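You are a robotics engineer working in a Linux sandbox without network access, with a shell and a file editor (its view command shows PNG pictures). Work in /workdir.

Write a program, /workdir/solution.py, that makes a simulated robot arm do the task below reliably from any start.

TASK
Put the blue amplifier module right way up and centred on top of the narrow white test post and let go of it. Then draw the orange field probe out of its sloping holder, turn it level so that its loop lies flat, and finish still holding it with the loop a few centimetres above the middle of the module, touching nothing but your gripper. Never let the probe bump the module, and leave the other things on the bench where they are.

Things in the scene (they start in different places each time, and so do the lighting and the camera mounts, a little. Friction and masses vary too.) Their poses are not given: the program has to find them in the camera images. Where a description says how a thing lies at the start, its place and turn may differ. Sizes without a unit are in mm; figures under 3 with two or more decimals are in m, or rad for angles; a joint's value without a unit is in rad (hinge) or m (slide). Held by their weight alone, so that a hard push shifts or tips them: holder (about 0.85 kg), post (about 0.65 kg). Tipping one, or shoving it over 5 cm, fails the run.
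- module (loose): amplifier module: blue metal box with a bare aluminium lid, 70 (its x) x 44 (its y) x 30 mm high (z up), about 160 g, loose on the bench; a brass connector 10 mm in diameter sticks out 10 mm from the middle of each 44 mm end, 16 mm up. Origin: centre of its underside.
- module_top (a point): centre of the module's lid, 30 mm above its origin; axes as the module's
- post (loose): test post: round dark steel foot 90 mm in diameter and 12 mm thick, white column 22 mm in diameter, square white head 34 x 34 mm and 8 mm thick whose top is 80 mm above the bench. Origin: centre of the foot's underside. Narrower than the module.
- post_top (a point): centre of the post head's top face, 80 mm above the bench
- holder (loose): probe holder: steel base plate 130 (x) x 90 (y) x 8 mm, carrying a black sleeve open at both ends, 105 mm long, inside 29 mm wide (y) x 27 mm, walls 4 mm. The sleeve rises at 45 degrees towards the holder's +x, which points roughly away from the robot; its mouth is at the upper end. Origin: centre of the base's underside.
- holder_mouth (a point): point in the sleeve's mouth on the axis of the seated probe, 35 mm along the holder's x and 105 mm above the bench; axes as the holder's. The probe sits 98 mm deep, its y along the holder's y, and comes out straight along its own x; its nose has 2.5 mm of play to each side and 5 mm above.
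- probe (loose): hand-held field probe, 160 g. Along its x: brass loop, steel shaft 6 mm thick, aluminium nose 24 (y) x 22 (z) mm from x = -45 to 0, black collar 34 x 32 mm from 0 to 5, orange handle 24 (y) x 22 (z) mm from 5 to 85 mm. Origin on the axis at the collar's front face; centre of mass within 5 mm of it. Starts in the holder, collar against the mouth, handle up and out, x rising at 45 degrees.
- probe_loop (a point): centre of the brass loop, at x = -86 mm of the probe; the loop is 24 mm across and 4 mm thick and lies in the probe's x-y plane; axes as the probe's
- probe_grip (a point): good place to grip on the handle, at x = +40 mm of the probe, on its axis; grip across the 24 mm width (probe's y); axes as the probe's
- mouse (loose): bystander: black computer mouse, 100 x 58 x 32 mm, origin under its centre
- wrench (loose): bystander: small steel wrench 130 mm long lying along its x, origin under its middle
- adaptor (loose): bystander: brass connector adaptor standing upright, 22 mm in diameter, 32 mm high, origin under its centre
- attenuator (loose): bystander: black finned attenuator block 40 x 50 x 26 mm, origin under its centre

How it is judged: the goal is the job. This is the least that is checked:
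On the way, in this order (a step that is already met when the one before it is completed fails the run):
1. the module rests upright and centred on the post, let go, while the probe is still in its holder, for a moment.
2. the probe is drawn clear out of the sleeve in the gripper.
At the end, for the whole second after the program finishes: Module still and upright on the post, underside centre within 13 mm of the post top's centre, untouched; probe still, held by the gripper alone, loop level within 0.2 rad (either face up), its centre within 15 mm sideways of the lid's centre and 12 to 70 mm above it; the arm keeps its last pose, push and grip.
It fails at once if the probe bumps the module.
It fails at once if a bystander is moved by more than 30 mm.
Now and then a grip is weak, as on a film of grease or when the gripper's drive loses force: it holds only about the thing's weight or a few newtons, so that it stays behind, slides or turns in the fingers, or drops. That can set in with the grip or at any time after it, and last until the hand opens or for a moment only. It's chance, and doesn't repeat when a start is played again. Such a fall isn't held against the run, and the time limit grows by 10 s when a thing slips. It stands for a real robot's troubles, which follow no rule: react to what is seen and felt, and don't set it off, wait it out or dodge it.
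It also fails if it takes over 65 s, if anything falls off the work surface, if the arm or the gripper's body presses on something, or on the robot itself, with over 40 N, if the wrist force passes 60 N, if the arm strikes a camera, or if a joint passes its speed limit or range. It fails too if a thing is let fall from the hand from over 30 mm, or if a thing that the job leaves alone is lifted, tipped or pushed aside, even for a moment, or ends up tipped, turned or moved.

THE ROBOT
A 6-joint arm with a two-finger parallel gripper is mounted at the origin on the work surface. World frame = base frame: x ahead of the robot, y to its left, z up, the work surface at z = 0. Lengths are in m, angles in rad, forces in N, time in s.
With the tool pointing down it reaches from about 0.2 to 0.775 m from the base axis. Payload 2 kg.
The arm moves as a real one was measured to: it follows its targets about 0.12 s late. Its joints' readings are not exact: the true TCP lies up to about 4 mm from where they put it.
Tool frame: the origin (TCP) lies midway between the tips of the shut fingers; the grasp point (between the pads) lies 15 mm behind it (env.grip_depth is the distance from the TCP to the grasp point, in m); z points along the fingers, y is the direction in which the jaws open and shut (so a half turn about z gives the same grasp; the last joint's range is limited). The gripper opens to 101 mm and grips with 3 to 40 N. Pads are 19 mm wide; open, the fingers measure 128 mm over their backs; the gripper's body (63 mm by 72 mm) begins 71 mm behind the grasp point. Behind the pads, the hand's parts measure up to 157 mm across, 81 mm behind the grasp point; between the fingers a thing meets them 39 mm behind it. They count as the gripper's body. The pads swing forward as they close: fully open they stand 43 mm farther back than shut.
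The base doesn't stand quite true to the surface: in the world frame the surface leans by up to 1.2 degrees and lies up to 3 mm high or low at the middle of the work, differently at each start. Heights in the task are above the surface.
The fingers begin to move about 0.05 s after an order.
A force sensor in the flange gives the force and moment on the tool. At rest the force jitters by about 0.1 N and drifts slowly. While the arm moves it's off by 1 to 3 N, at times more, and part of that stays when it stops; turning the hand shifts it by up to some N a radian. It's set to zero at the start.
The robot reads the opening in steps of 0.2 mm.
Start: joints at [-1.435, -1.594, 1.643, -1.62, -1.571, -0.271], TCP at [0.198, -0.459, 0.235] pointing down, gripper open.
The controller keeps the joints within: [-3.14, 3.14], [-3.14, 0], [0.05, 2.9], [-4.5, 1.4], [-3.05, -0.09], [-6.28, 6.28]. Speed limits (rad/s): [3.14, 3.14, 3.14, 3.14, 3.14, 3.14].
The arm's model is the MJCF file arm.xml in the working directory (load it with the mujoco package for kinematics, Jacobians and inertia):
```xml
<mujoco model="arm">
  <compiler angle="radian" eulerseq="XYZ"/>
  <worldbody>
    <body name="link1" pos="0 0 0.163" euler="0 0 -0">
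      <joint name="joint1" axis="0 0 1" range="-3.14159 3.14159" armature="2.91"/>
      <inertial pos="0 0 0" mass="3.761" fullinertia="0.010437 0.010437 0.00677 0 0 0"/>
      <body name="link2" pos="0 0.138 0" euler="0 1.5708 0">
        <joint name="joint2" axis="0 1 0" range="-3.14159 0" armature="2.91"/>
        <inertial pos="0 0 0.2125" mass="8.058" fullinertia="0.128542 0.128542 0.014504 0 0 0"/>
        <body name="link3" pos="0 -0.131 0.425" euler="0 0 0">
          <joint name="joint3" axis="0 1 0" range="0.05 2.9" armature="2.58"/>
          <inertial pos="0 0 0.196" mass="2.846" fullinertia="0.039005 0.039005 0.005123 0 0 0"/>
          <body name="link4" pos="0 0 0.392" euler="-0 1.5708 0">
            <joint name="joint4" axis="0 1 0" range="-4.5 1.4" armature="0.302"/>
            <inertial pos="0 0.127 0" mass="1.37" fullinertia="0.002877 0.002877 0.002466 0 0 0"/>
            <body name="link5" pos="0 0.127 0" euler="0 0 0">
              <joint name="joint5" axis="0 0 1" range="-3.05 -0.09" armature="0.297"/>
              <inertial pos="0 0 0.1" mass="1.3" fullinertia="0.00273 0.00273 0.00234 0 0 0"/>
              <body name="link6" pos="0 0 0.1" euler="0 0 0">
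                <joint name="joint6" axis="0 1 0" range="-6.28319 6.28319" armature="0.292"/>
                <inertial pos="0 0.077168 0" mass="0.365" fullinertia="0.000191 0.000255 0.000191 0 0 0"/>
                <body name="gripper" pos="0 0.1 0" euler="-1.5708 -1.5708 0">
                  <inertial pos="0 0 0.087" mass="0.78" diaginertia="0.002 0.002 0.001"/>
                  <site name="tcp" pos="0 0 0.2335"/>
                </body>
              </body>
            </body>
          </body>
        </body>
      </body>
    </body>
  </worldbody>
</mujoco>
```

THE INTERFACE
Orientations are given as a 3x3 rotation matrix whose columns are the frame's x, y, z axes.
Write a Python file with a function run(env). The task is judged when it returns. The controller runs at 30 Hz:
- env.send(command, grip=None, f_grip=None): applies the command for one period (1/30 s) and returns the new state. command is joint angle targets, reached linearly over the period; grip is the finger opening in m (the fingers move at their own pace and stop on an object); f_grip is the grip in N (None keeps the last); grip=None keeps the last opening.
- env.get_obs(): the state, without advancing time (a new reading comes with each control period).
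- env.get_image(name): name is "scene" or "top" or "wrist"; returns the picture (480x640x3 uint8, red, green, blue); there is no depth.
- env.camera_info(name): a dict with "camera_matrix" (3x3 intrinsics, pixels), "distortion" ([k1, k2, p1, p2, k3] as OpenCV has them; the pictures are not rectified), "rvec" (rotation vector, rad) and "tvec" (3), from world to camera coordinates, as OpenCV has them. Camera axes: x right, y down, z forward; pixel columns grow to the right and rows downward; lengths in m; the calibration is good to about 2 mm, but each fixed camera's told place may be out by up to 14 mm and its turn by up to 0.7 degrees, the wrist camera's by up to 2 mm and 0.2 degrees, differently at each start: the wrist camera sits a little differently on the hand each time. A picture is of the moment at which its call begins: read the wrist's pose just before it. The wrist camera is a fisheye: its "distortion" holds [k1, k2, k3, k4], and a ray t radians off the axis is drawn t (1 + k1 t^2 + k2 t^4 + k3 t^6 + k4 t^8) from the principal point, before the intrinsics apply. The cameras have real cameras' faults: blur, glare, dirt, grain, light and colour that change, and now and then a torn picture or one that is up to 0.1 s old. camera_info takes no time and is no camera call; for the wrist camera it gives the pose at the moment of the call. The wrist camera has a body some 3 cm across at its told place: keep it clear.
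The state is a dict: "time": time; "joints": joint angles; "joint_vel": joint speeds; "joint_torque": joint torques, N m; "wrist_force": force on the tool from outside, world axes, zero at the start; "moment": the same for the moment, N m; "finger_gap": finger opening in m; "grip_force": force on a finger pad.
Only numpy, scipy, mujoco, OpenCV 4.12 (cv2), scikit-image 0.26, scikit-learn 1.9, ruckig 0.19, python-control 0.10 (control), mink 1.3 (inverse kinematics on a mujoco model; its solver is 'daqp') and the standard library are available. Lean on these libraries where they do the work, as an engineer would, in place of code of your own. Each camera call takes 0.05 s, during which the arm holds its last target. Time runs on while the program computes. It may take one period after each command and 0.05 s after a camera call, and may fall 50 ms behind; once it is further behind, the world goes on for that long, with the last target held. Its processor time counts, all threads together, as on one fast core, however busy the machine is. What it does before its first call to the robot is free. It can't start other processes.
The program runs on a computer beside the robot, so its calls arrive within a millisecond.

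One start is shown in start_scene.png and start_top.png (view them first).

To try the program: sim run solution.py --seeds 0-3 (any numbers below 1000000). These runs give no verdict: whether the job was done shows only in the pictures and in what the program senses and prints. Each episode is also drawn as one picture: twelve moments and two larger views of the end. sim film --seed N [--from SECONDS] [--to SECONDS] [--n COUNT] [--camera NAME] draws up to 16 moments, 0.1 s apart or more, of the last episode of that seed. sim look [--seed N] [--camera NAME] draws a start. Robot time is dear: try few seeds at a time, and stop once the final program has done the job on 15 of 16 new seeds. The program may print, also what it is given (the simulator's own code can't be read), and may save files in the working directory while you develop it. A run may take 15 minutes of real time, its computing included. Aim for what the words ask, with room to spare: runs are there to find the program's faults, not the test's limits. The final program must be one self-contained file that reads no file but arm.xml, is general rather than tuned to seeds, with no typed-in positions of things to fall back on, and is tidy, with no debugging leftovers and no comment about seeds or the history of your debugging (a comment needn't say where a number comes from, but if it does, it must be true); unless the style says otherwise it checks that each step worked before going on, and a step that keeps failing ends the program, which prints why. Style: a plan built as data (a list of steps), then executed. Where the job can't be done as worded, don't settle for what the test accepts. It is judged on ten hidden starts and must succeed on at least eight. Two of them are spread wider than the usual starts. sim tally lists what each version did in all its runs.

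```bash
cd /workdir; ls -la; cat arm.xml | head -5; sim --help; nproc; python -V
```

View /workdir/start_scene.png

View /workdir/start_top.png

```text
total 628
drwxr-xr-x  3 agent agent   4096 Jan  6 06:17 .
drwxr-xr-x 23 root  root    4096 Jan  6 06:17 ..
-rw-r--r--  1 agent agent   1909 Jan  1  1970 arm.xml
drwxr-xr-x  2 agent agent   4096 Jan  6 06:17 pics
-rw-r--r--  1 agent agent 283334 Jan  1  1970 start_scene.png
-rw-r--r--  1 agent agent 336937 Jan  1  1970 start_top.png
<mujoco model="arm">
  <compiler angle="radian" eulerseq="XYZ"/>
  <worldbody>
    <body name="link1" pos="0 0 0.163" euler="0 0 -0">
      <joint name="joint1" axis="0 0 1" range="-3.14159 3.14159" armature="2.91"/>
usage: sim [-h] {run,look,film,tally} ...

positional arguments:
  {run,look,film,tally}

options:
  -h, --help            show this help message and exit
4
Python 3.13.15
```

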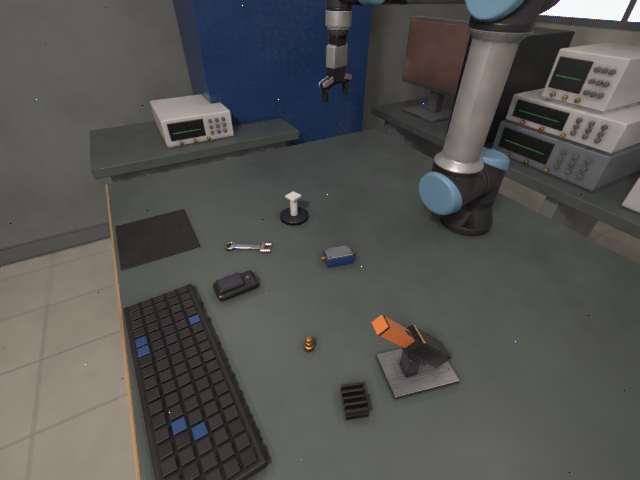

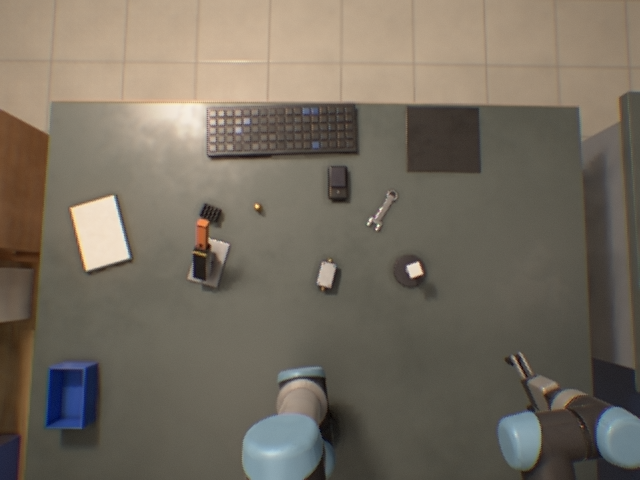

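```bash
cd /workdir; for c in run look film tally; do sim $c --help; done; ls pics; sim tally
```

```text
usage: sim run [-h] [--seeds SEEDS] [--film] program

positional arguments:
  program

options:
  -h, --help     show this help message and exit
  --seeds SEEDS
  --film
usage: sim look [-h] [--seed SEED] [--camera CAMERA]

options:
  -h, --help       show this help message and exit
  --seed SEED
  --camera CAMERA
usage: sim film [-h] [--seed SEED] [--from START] [--to STOP] [--n N]
                [--camera CAMERA]

options:
  -h, --help       show this help message and exit
  --seed SEED
  --from START
  --to STOP
  --n N
  --camera CAMERA
usage: sim tally [-h] [program]

positional arguments:
  program

options:
  -h, --help  show this help message and exit
no runs yet
```

```bash
cd /workdir; for s in 0 1 2 3 4 5; do sim look --seed $s --camera top; done; sim look --seed 0 --camera wrist; sim look --seed 1; ls pics
```

```text
picture: /workdir/pics/look_1.png
picture: /workdir/pics/look_2.png
picture: /workdir/pics/look_3.png
picture: /workdir/pics/look_4.png
picture: /workdir/pics/look_5.png
picture: /workdir/pics/look_6.png
picture: /workdir/pics/look_7.png
picture: /workdir/pics/look_8.png
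look_1.png
look_2.png
look_3.png
look_4.png
look_5.png
look_6.png
look_7.png
look_8.png
```

```bash
cd /workdir; python -c "
import cv2,numpy as np
I=[cv2.imread(f'pics/look_{i}.png') for i in range(1,9)]
print([i.shape for i in I])
I=[cv2.resize(i,(640,480)) for i in I]
cv2.imwrite('m.png',np.vstack([np.hstack(I[0:3]),np.hstack(I[3:6])]))
cv2.imwrite('m2.png',np.hstack(I[6:8]))"
```

View /workdir/m.png

View /workdir/m2.png

```text
[(480, 640, 3), (480, 640, 3), (480, 640, 3), (480, 640, 3), (480, 640, 3), (480, 640, 3), (480, 640, 3), (480, 640, 3)]
```

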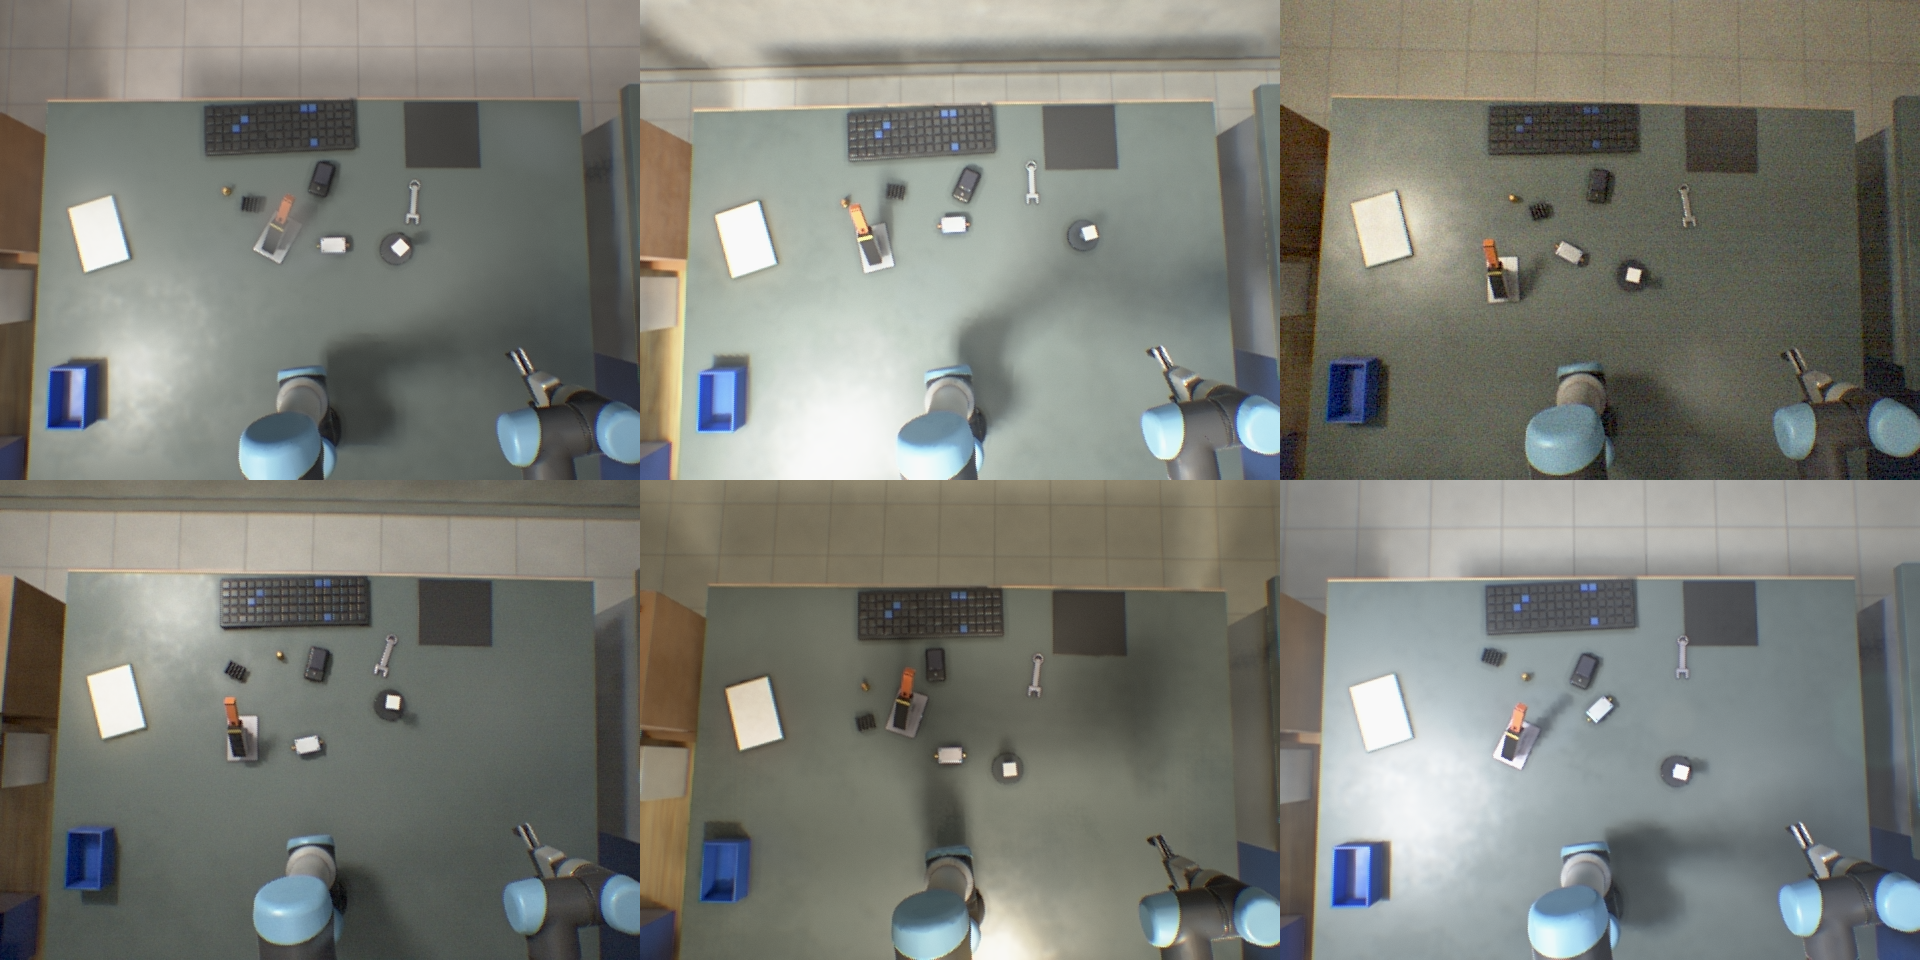

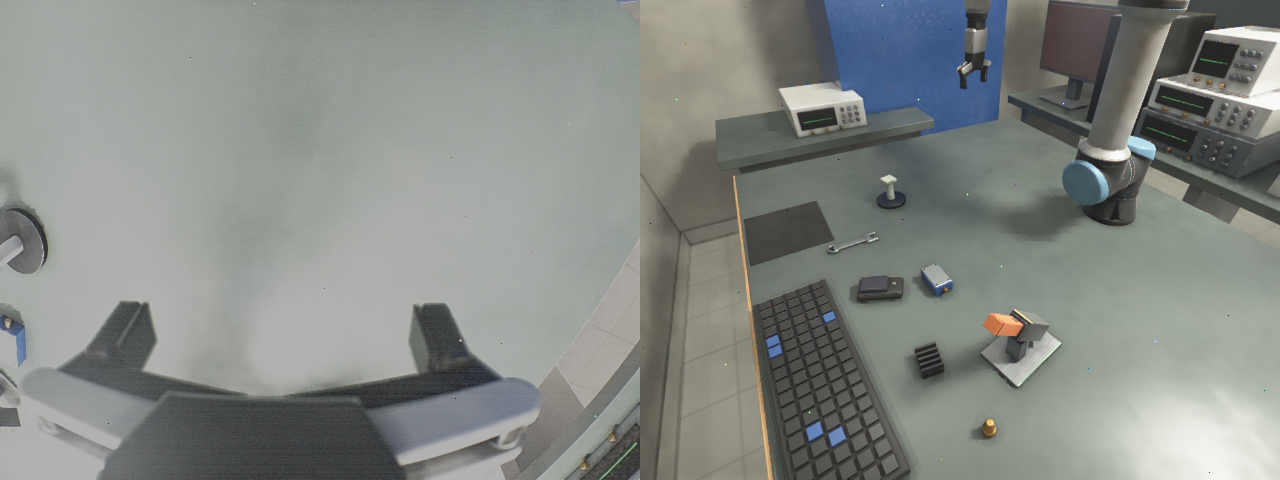

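```bash
cd /workdir; mkdir -p data dev; cat > dev/info.py <<'E'
import numpy as np, cv2, mujoco
def run(env):
    np.set_printoptions(precision=4,suppress=True)
    o=env.get_obs(); print(o, env.grip_depth, [a for a in dir(env) if a[0]!='_'])
    m=mujoco.MjModel.from_xml_path('arm.xml'); d=mujoco.MjData(m); d.qpos[:]=o['joints']; mujoco.mj_kinematics(m,d)
    Rt=d.site_xmat[0].reshape(3,3); pt=d.site_xpos[0]; print(Rt,pt)
    for n in ['scene','top','wrist']:
        c=env.camera_info(n); print(n,c); R=cv2.Rodrigues(np.array(c['rvec']))[0]; p=-R.T@np.array(c['tvec']); print(R.T,p)
    print(Rt.T@R.T, Rt.T@(p-pt))
E
sim run dev/info.py --seeds 0; for s in $(seq 6 29); do sim look --seed $s --camera top >/dev/null; done; python -c "
import cv2,numpy as np
I=[cv2.imread(f'pics/look_{i}.png')[110:350,150:470] for i in range(9,33)]
cv2.imwrite('m.png',np.vstack([np.hstack(I[k:k+6]) for k in range(0,24,6)]))"
```

View /workdir/m.png

```text
seed 0: ran (1.3 s)
  peaks (forces smoothed over 0.04 s; joint_speed as a share of its limit): {'wrist_N': 0.02, 'joint_speed': 0.0}
  printed:
    {'time': 0.0, 'joints': array([-1.4353, -1.5939,  1.6434, -1.6203, -1.5708, -0.2713]), 'joint_vel': array([ 0.0018, -0.0008, -0.0034, -0.002 , -0.0026, -0.0001]), 'joint_torque': array([ -0.1883, -21.2197, -22.5466,  -2.4268,   0.0002,   0.0029]), 'wrist_force': array([0., 0., 0.]), 'moment': array([-0.0001, -0.0008,  0.0005]), 'grip_force': 0.0, 'finger_gap': 0.10087} 0.015 ['PlanningError', 'camera_info', 'get_image', 'get_obs', 'grip_depth', 'send']
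    [[ 0.3957 -0.9184 -0.    ]
     [-0.9184 -0.3957  0.    ]
     [-0.      0.     -1.    ]] [ 0.1978 -0.4592  0.235 ]
    scene {'camera_matrix': array([[332.1778,   0.    , 319.5   ],
           [  0.    , 332.1778, 239.5   ],
           [  0.    ,   0.    ,   1.    ]]), 'distortion': array([ 0.001 , -0.0002,  0.    ,  0.    ,  0.    ]), 'rvec': array([ 0.6494,  2.5888, -1.1786]), 'tvec': array([ 0.4502, -0.067 ,  1.0191])}
    [[-0.8772  0.3003 -0.3746]
     [ 0.4797  0.5799 -0.6585]
     [ 0.0195 -0.7573 -0.6528]] [0.7968 0.4939 0.6057]
    top {'camera_matrix': array([[432.1133,   0.    , 324.1533],
           [  0.    , 431.5667, 239.7867],
           [  0.    ,   0.    ,   1.    ]]), 'distortion': array([-0.0562,  0.0644,  0.0006,  0.0008, -0.0208]), 'rvec': array([ 2.1601, -2.1893,  0.0803]), 'tvec': array([-0.0227,  0.5351,  1.2047])}
    [[-0.013  -0.9965  0.0828]
     [-0.9999  0.0138  0.0085]
     [-0.0096 -0.0827 -0.9965]] [ 0.4331 -0.0403  1.2446]
    wrist {'camera_matrix': array([[419.3,   0. , 319.5],
           [  0. , 419. , 239.5],
           [  0. ,   0. ,   1. ]]), 'distortion': array([-0.012,  0.   ,  0.   ,  0.   ]), 'rvec': array([-0.6051,  2.9354,  0.6124]), 'tvec': array([-0.0169,  0.3783,  0.6125])}
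    [[-0.9185 -0.3625 -0.1582]
     [-0.3955  0.8418  0.3672]
     [ 0.      0.3999 -0.9166]] [ 0.2185 -0.5501  0.4102]
    [[-0.0002 -0.9166 -0.3999]
     [ 1.     -0.0002 -0.    ]
     [-0.     -0.3999  0.9166]] [ 0.0916  0.017  -0.1752]
1 run
```

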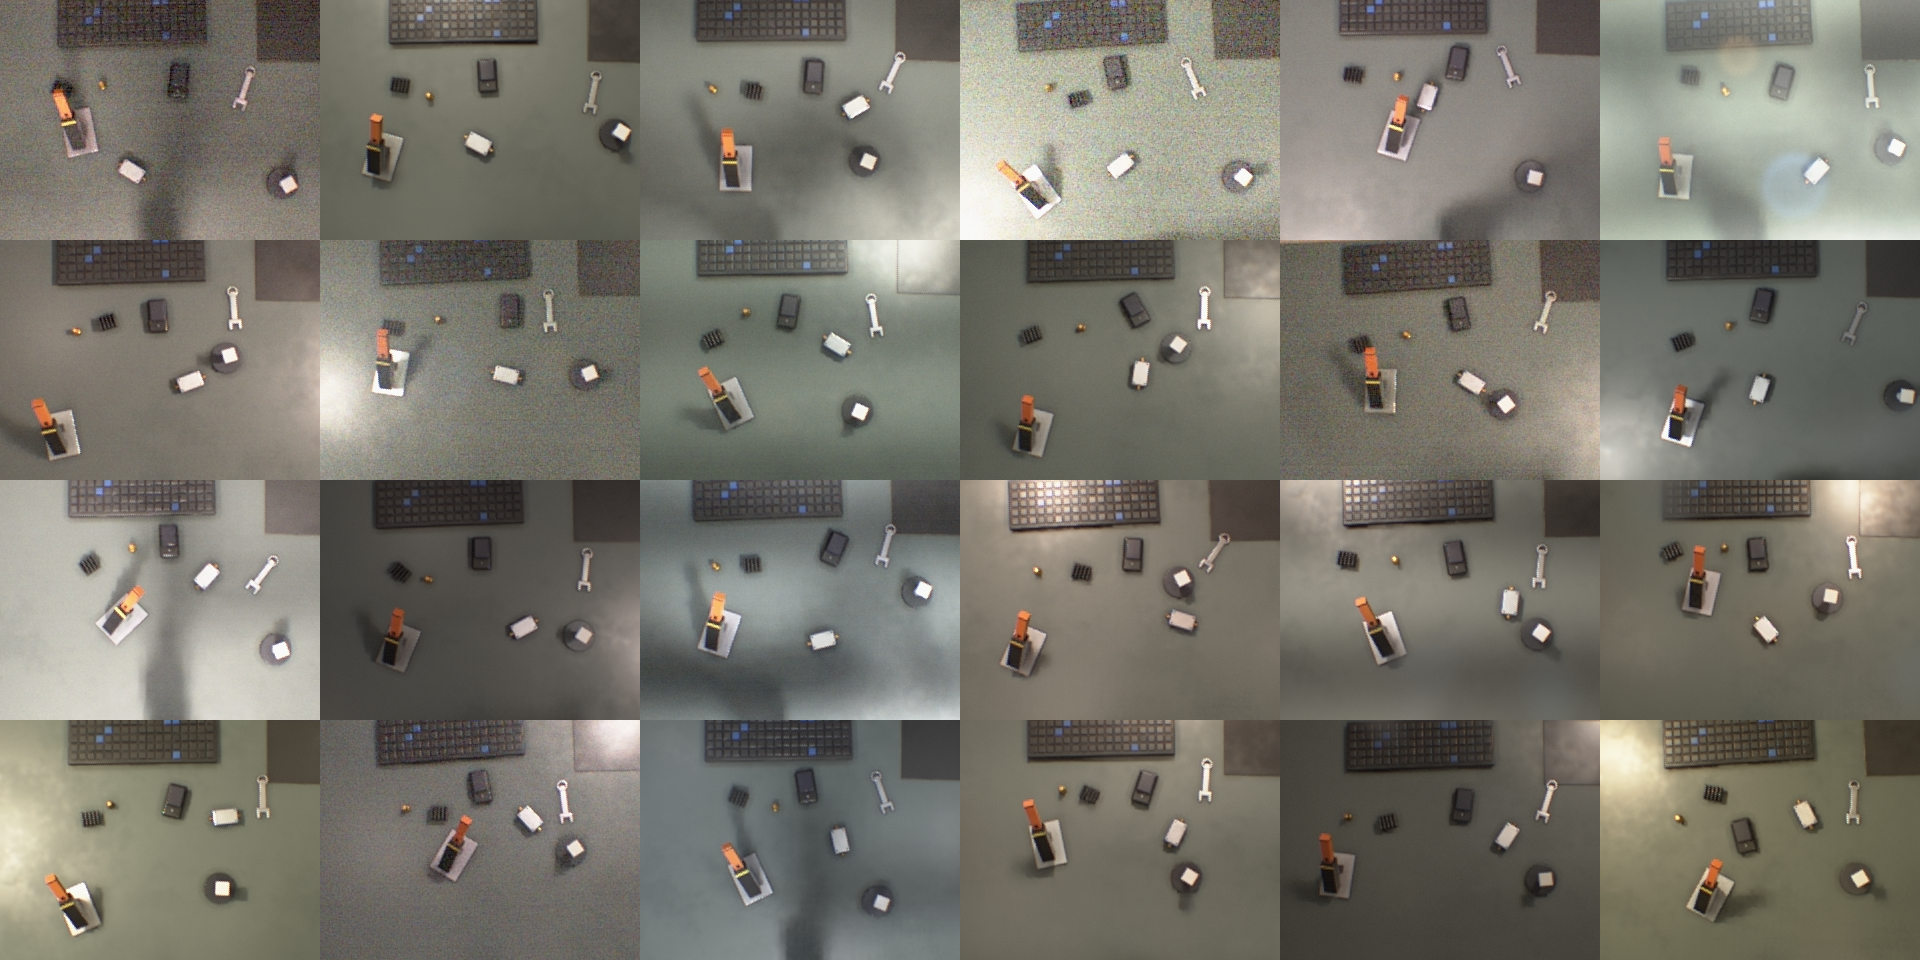

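```bash
cd /workdir; cat > dev/collect.py <<'E'
import numpy as np, cv2, mujoco, pickle, time, os
from scipy.spatial.transform import Rotation as Rot
m=mujoco.MjModel.from_xml_path('arm.xml'); d=mujoco.MjData(m)
def fk(q):
    d.qpos[:]=q; mujoco.mj_kinematics(m,d); return d.site_xpos[0].copy(), d.site_xmat[0].reshape(3,3).copy()
def ik(p,R,q):
    q=np.array(q,float); J=np.zeros((6,6))
    for _ in range(100):
        pp,RR=fk(q); mujoco.mj_comPos(m,d); mujoco.mj_jacSite(m,d,J[:3],J[3:],0)
        e=np.r_[p-pp,Rot.from_matrix(R@RR.T).as_rotvec()]
        if np.abs(e).max()<1e-6: break
        dq=np.linalg.solve(J.T@J+1e-5*np.eye(6),J.T@e); q+=dq*min(1,.3/np.abs(dq).max())
    return q
def down(yaw,tilt=0): return Rot.from_euler('ZXY',[yaw,np.pi,tilt]).as_matrix()
def run(env):
    rec=[]; log=[]
    def snap(n):
        o=env.get_obs(); c=env.camera_info(n); rec.append(dict(name=n,obs=o,info=c,img=env.get_image(n)))
    q=env.get_obs()['joints'].copy()
    def go(q1,T,grip=None):
        nonlocal q
        n=int(T*30)
        for i in range(1,n+11):
            s=min(1,i/n); s=s**3*(10-15*s+6*s*s); c=q+(q1-q)*s; o=env.send(c,grip=grip); log.append((c,o))
        q=q1
    for n in ['top','scene','top','scene']: snap(n)
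    q1=ik(np.array([.40,0,.33]),down(np.pi),[-.3,-1.6,1.6,-1.6,-1.57,2.8]); print(q1)
    go(q1,2.2); snap('wrist'); snap('wrist'); snap('scene')
    for p,g in [([.40,-.18,.22],.1),([.46,0,.22],.07),([.44,.2,.25],.045),([.40,.12,.25],.024)]:
        go(ik(np.array(p),down(np.pi),q),1.0,g); snap('wrist'); snap('scene')
    k=len([f for f in os.listdir('data') if f.startswith('c')])
    pickle.dump((rec,log),open(f'data/c{time.time_ns()}.pkl','wb'))
E
sim run dev/collect.py --seeds 9-11; ls data; python - <<'E'
import pickle,glob,cv2,numpy as np
rows=[]
for f in sorted(glob.glob('data/c*')):
    rec,log=pickle.load(open(f,'rb')); W=[r['img'][...,::-1] for r in rec if r['name']=='wrist']
    rows.append(np.hstack([W[0],W[2],W[4]]))
cv2.imwrite('m.png',np.vstack(rows))
S=[r['img'][...,::-1] for r in rec if r['name']=='scene']
cv2.imwrite('m2.png',np.vstack([np.hstack(S[1:4]),np.hstack(S[4:7])]))
E
```

View /workdir/m.png

View /workdir/m2.png

```text
seed 9: ran (9.92 s)
  peaks (forces smoothed over 0.04 s; joint_speed as a share of its limit): {'wrist_N': 1.3, 'joint_speed': 0.82}
  printed:
    [-0.34160429 -1.82033261  1.59217369 -1.34264599 -1.57079978  2.79999203]
seed 10: ran (9.92 s)
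  peaks (forces smoothed over 0.04 s; joint_speed as a share of its limit): {'wrist_N': 1.31, 'joint_speed': 0.82}
  printed:
    [-0.34160429 -1.82033261  1.59217369 -1.34264599 -1.57079978  2.79999203]
seed 11: ran (9.92 s)
  peaks (forces smoothed over 0.04 s; joint_speed as a share of its limit): {'wrist_N': 1.31, 'joint_speed': 0.82}
  printed:
    [-0.34160429 -1.82033261  1.59217369 -1.34264599 -1.57079978  2.79999203]
seed 9 drawn, picture: /workdir/pics/film_4_9.png
seed 10 drawn, picture: /workdir/pics/film_4_10.png
seed 11 drawn, picture: /workdir/pics/film_4_11.png
3 run
c1799216609647799714.pkl
c1799216611895589330.pkl
c1799216612249596779.pkl
```

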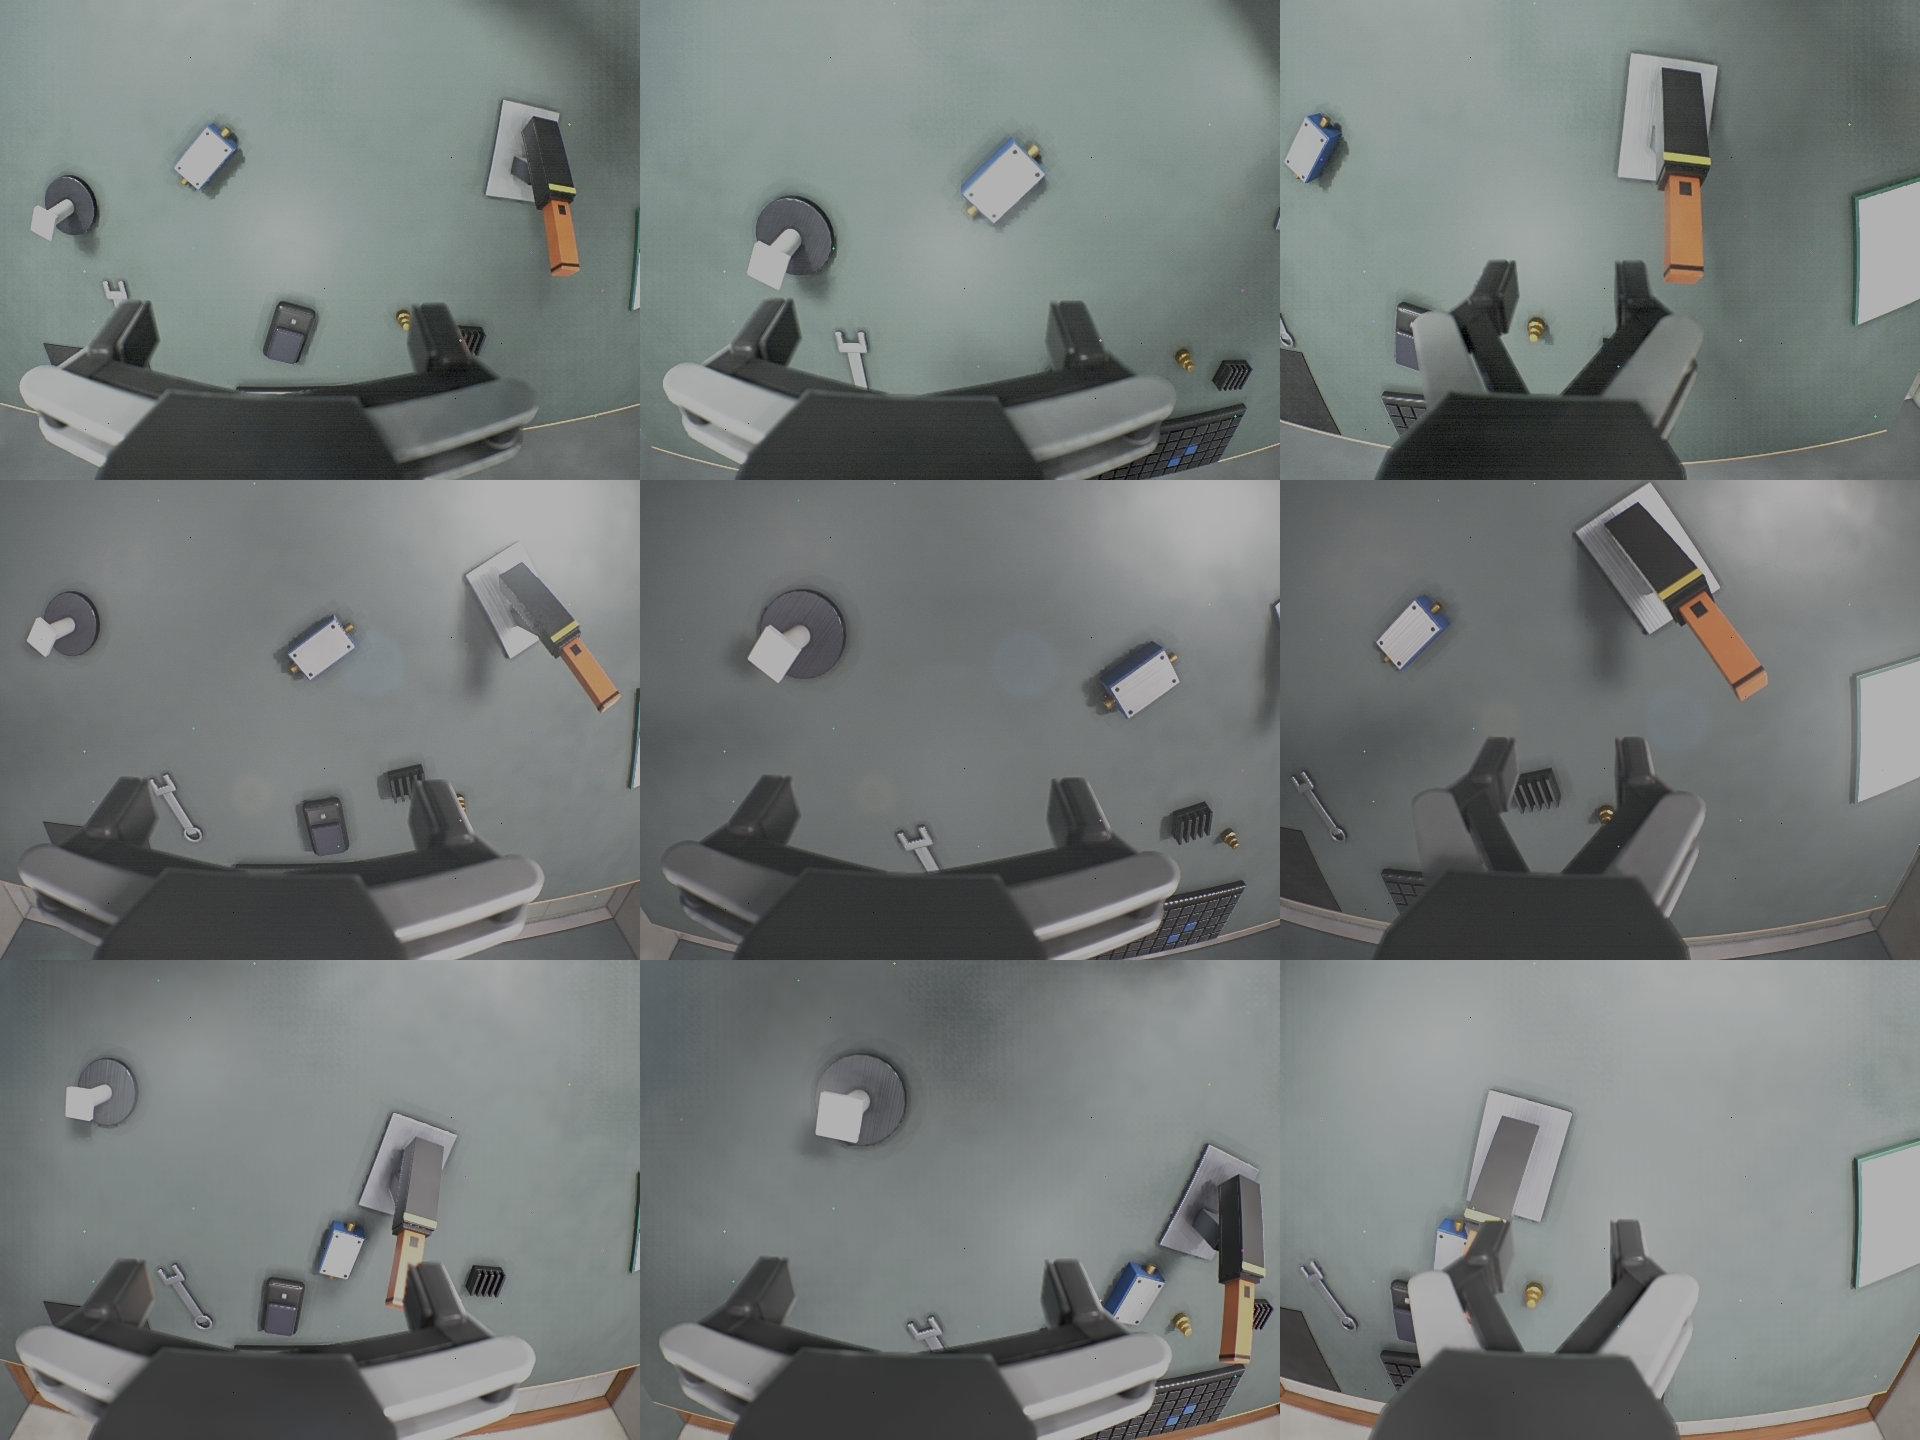

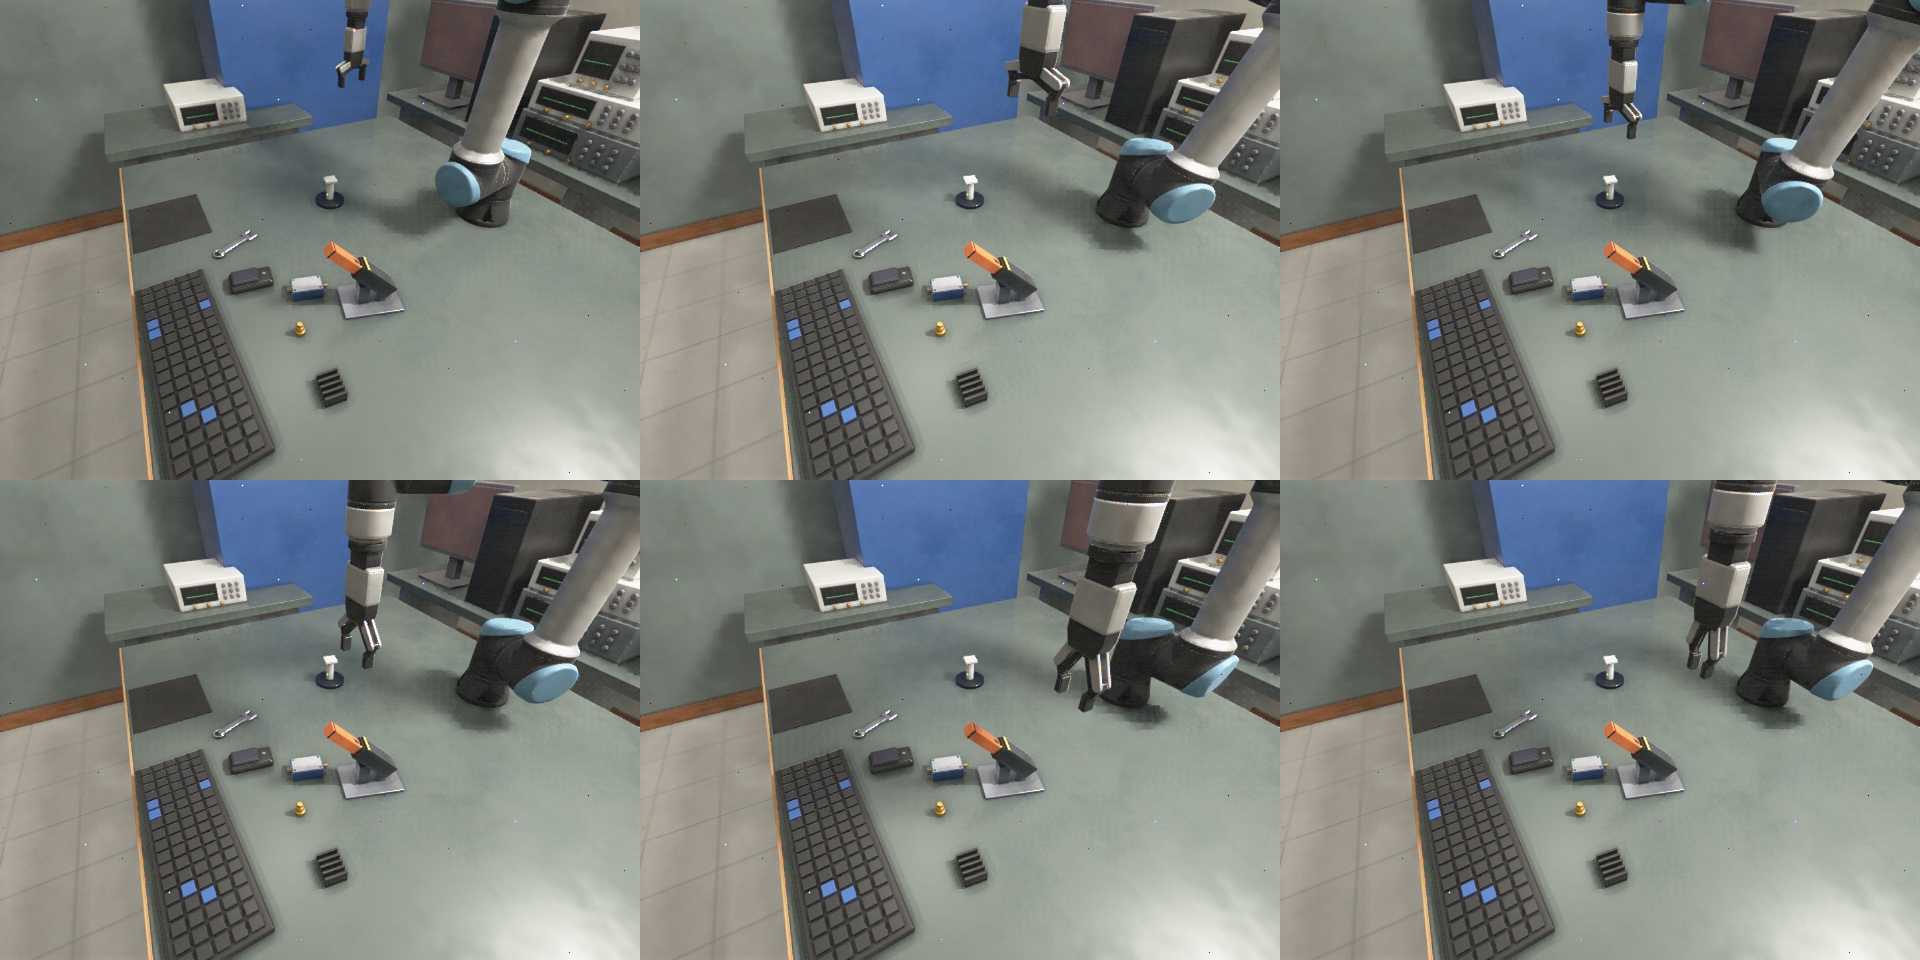

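```bash
cd /workdir; python - <<'E'
import pickle,glob,cv2,numpy as np
np.set_printoptions(precision=4,suppress=True,linewidth=200)
D=[pickle.load(open(f,'rb')) for f in sorted(glob.glob('data/c*'))]
W=lambda k,n='wrist':[r['img'][...,::-1] for r in D[k][0] if r['name']==n]
def c(im,x,y,s): return cv2.resize(im[y:y+s,x:x+s],(600,600),interpolation=cv2.INTER_CUBIC)
cv2.imwrite('m.png',np.vstack([np.hstack([c(W(0)[2],300,120,120),c(W(0)[2],90,180,120),c(W(0)[4],280,40,250)]),np.hstack([c(W(0)[0],450,90,190),c(W(2,'scene')[0],270,220,140),c(W(2,'scene')[5],370,80,160)])]))
rec,log=D[0]
for i in range(0,len(log),4):
    cmd,o=log[i]; print(round(o['time'],2),(cmd-o['joints']),o['wrist_force'].round(2),o['moment'].round(3),round(o['finger_gap'],4),o['grip_force'])
E
```

View /workdir/m.png

```text
0.23 [ 0.     -0.     -0.      0.      0.      0.0001] [-0.05  0.01  0.01] [ 0.001  0.011 -0.004] 0.1009 0.0
0.37 [ 0.0036 -0.0008 -0.0002  0.0009  0.      0.0099] [ 0.26  0.06 -0.19] [-0.02   0.023 -0.006] 0.1009 0.0
0.5 [ 0.0146 -0.0031 -0.0007  0.0036  0.      0.0402] [-0.6  -0.68 -0.94] [-0.036  0.066  0.001] 0.1009 0.0
0.63 [ 0.0308 -0.0065 -0.0015  0.0077  0.0001  0.0852] [-0.8  -0.2  -1.06] [-0.062  0.082 -0.008] 0.1009 0.0
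0.77 [ 0.0492 -0.0103 -0.0023  0.0124  0.0001  0.1366] [-0.3  -0.9  -1.67] [-0.077  0.069 -0.006] 0.1009 0.0
0.9 [ 0.0671 -0.0141 -0.0032  0.0169  0.0001  0.187 ] [-0.01 -1.83 -0.18] [-0.091  0.048 -0.007] 0.1009 0.0
1.03 [ 0.0825 -0.0173 -0.0039  0.0209  0.      0.2303] [-2.04 -0.42  0.2 ] [-0.104  0.023 -0.013] 0.1009 0.0
1.17 [ 0.0937 -0.0196 -0.0044  0.0238  0.      0.2621] [-2.33 -0.4  -2.04] [-0.087 -0.035 -0.032] 0.1009 0.0
1.3 [ 0.0997 -0.0208 -0.0047  0.0253 -0.      0.2794] [-2.43  1.13  1.03] [-0.066 -0.073 -0.023] 0.1009 0.0
1.43 [ 0.0999 -0.0208 -0.0047  0.0254 -0.      0.2805] [-0.59 -1.71 -1.87] [-0.013 -0.101 -0.026] 0.1009 0.0
1.57 [ 0.0944 -0.0196 -0.0044  0.024  -0.0001  0.2653] [-1.74  1.73  0.95] [ 0.014 -0.089 -0.022] 0.1009 0.0
1.7 [ 0.0835 -0.0173 -0.0039  0.0213 -0.0001  0.2353] [-3.77  2.91 -0.57] [ 0.062 -0.081 -0.038] 0.1009 0.0
1.83 [ 0.0684 -0.0141 -0.0032  0.0175 -0.0001  0.1932] [-1.04  2.82 -0.09] [ 0.086 -0.044 -0.042] 0.1009 0.0
1.97 [ 0.0506 -0.0104 -0.0023  0.013  -0.0001  0.1434] [-1.74  3.75 -0.82] [ 0.101 -0.03  -0.039] 0.1009 0.0
2.1 [ 0.0321 -0.0065 -0.0015  0.0083 -0.0001  0.0916] [-1.84  4.16  1.58] [ 0.093 -0.    -0.052] 0.1009 0.0
2.23 [ 0.0156 -0.0031 -0.0007  0.0041 -0.0001  0.0452] [-2.28  3.87 -0.18] [ 0.067  0.003 -0.044] 0.1009 0.0
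2.37 [ 0.0042 -0.0008 -0.0002  0.0011 -0.      0.0128] [-1.16  4.17  0.17] [ 0.038  0.    -0.043] 0.1009 0.0
2.5 [ 0.0004 -0.     -0.      0.0002 -0.      0.0017] [-1.94  3.58  0.44] [ 0.003  0.003 -0.046] 0.1009 0.0
2.63 [ 0.      0.     -0.      0.      0.      0.0002] [-1.6   3.79  0.59] [-0.013 -0.006 -0.043] 0.1009 0.0
2.92 [-0.0001  0.      0.0001 -0.0001  0.     -0.0001] [-1.91  3.61  0.36] [-0.012 -0.003 -0.048] 0.1009 0.0
3.05 [-0.0116  0.0024  0.0067 -0.0088 -0.     -0.0115] [-1.97  4.64  0.75] [ 0.069  0.014 -0.044] 0.0999 0.0
3.18 [-0.0396  0.0079  0.0227 -0.0299 -0.0001 -0.0391] [-2.92  5.17  0.71] [ 0.144  0.048 -0.063] 0.0999 0.0
3.32 [-0.0664  0.0133  0.0379 -0.0502 -0.0001 -0.0657] [-1.45  5.14  0.95] [ 0.121 -0.029 -0.057] 0.0999 0.0
3.45 [-0.0775  0.0152  0.0442 -0.0589 -0.0001 -0.077 ] [-0.35  4.18  1.51] [ 0.016 -0.057 -0.053] 0.0999 0.0
3.58 [-0.0678  0.013   0.0386 -0.0519  0.     -0.0678] [-1.86  3.13  1.08] [-0.097 -0.047 -0.05 ] 0.0999 0.0
3.72 [-0.0415  0.0077  0.0237 -0.0322  0.0001 -0.042 ] [-2.62  4.13 -0.58] [-0.191  0.01  -0.053] 0.0999 0.0
3.85 [-0.0129  0.0022  0.0074 -0.0105  0.0001 -0.0136] [-1.19  3.69 -0.35] [-0.159  0.04  -0.062] 0.0999 0.0
3.98 [-0.0013  0.0001  0.0009 -0.0014  0.     -0.0019] [-1.64  4.47  0.62] [-0.054  0.011 -0.054] 0.0999 0.0
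4.12 [-0.0001 -0.      0.0001 -0.0002  0.     -0.0002] [-2.05  4.2   0.57] [-0.035 -0.003 -0.061] 0.0999 0.0
4.35 [ 0.0002  0.     -0.     -0.      0.      0.0001] [-1.87  4.52  0.41] [-0.021 -0.014 -0.06 ] 0.0999 0.0
4.48 [ 0.013   0.0016 -0.0013 -0.0002  0.0001  0.0128] [-2.    4.16  0.68] [-0.107  0.051 -0.037] 0.0916 0.0
4.62 [ 0.0443  0.0053 -0.0045 -0.0008  0.0001  0.0436] [-3.56  2.93 -0.43] [-0.174  0.081 -0.047] 0.0764 0.0
4.75 [ 0.0742  0.0089 -0.0076 -0.0014  0.0001  0.0734] [-2.11  4.09 -0.86] [-0.16   0.031 -0.038] 0.0701 0.0
4.88 [ 0.0866  0.0105 -0.0089 -0.0016  0.      0.0861] [-1.39  3.26  0.47] [-0.084 -0.027 -0.046] 0.0701 0.0
5.02 [ 0.0757  0.0093 -0.0078 -0.0014 -0.      0.0757] [-1.5   1.88 -0.06] [ 0.044 -0.068 -0.04 ] 0.0701 0.0
5.15 [ 0.0464  0.0058 -0.0048 -0.0009 -0.0001  0.0469] [-2.11  5.77  0.96] [ 0.145 -0.061 -0.049] 0.0701 0.0
5.28 [ 0.0144  0.0019 -0.0015 -0.0003 -0.0001  0.0152] [-1.53  4.62  0.31] [ 0.149 -0.025 -0.042] 0.0699 0.0
5.42 [ 0.0015  0.0003 -0.0002 -0.0001 -0.0001  0.0021] [-2.04  4.04  0.3 ] [ 0.031 -0.002 -0.044] 0.0699 0.0
5.55 [ 0.0001  0.     -0.     -0.     -0.      0.0002] [-2.1   3.84  0.  ] [-0.016 -0.007 -0.044] 0.0699 0.0
5.78 [ 0.0002  0.     -0.      0.      0.      0.0002] [-1.86  3.71 -0.13] [-0.013 -0.003 -0.05 ] 0.0699 0.0
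5.92 [ 0.0131  0.0016 -0.0037  0.002   0.0001  0.0129] [-1.6   3.02 -0.32] [-0.108 -0.016 -0.041] 0.0565 0.0
6.05 [ 0.0447  0.0054 -0.0127  0.0071  0.0001  0.044 ] [-2.11  1.93 -0.5 ] [-0.205 -0.004 -0.054] 0.045 0.0
6.18 [ 0.0748  0.009  -0.0212  0.012   0.0001  0.074 ] [-2.41  2.72 -0.24] [-0.177 -0.031 -0.044] 0.045 0.0
6.32 [ 0.0873  0.0106 -0.0248  0.014   0.0001  0.0868] [-1.31  2.96 -0.89] [-0.065 -0.056 -0.039] 0.045 0.0
6.45 [ 0.0763  0.0094 -0.0217  0.0124 -0.0001  0.0763] [-2.65  3.86 -0.51] [ 0.072 -0.037 -0.04 ] 0.045 0.0
6.58 [ 0.0467  0.0059 -0.0133  0.0077 -0.0001  0.0473] [-2.28  5.57  0.46] [ 0.173  0.023 -0.04 ] 0.045 0.0
6.72 [ 0.0145  0.002  -0.0042  0.0025 -0.0002  0.0154] [-1.33  5.   -0.68] [ 0.157  0.043 -0.048] 0.045 0.0
6.85 [ 0.0015  0.0003 -0.0005  0.0003 -0.0001  0.0021] [-1.77  4.41 -0.1 ] [ 0.021  0.016 -0.047] 0.045 0.0
6.98 [ 0.0001  0.     -0.0001  0.      0.      0.0002] [-1.24  4.04 -0.12] [-0.019 -0.014 -0.045] 0.045 0.0
7.22 [-0.0001 -0.0001  0.      0.      0.     -0.0001] [-1.79  4.04 -0.11] [-0.02  -0.005 -0.048] 0.045 0.0
7.35 [-0.0053 -0.0049  0.0041  0.0008 -0.     -0.0053] [-1.62  4.49 -0.58] [ 0.026 -0.033 -0.044] 0.0316 0.0
7.48 [-0.0183 -0.0166  0.0138  0.0026 -0.0001 -0.018 ] [-2.06  4.93 -0.4 ] [ 0.055 -0.039 -0.045] 0.024 0.0
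7.62 [-0.0306 -0.0278  0.0232  0.0044 -0.     -0.0303] [-2.06  5.22 -0.03] [ 0.043 -0.035 -0.04 ] 0.024 0.0
7.75 [-0.0357 -0.0324  0.0272  0.0051 -0.     -0.0356] [-1.42  4.23  0.91] [-0.011 -0.019 -0.047] 0.024 0.0
7.88 [-0.0313 -0.0283  0.0238  0.0045  0.     -0.0313] [-2.36  3.88  0.51] [-0.059 -0.001 -0.056] 0.024 0.0
8.02 [-0.0192 -0.0173  0.0147  0.0028  0.0001 -0.0194] [-2.41  4.18  0.08] [-0.096  0.045 -0.061] 0.024 0.0
8.15 [-0.006  -0.0054  0.0047  0.0009  0.0001 -0.0063] [-1.38  4.03 -0.17] [-0.08   0.03  -0.058] 0.024 0.0
8.28 [-0.0007 -0.0006  0.0006  0.0001  0.     -0.0009] [-1.45  3.76  0.56] [-0.039 -0.004 -0.047] 0.024 0.0
8.42 [-0.     -0.      0.0001  0.      0.     -0.0001] [-1.66  4.04  0.34] [-0.022 -0.012 -0.045] 0.024 0.0
```

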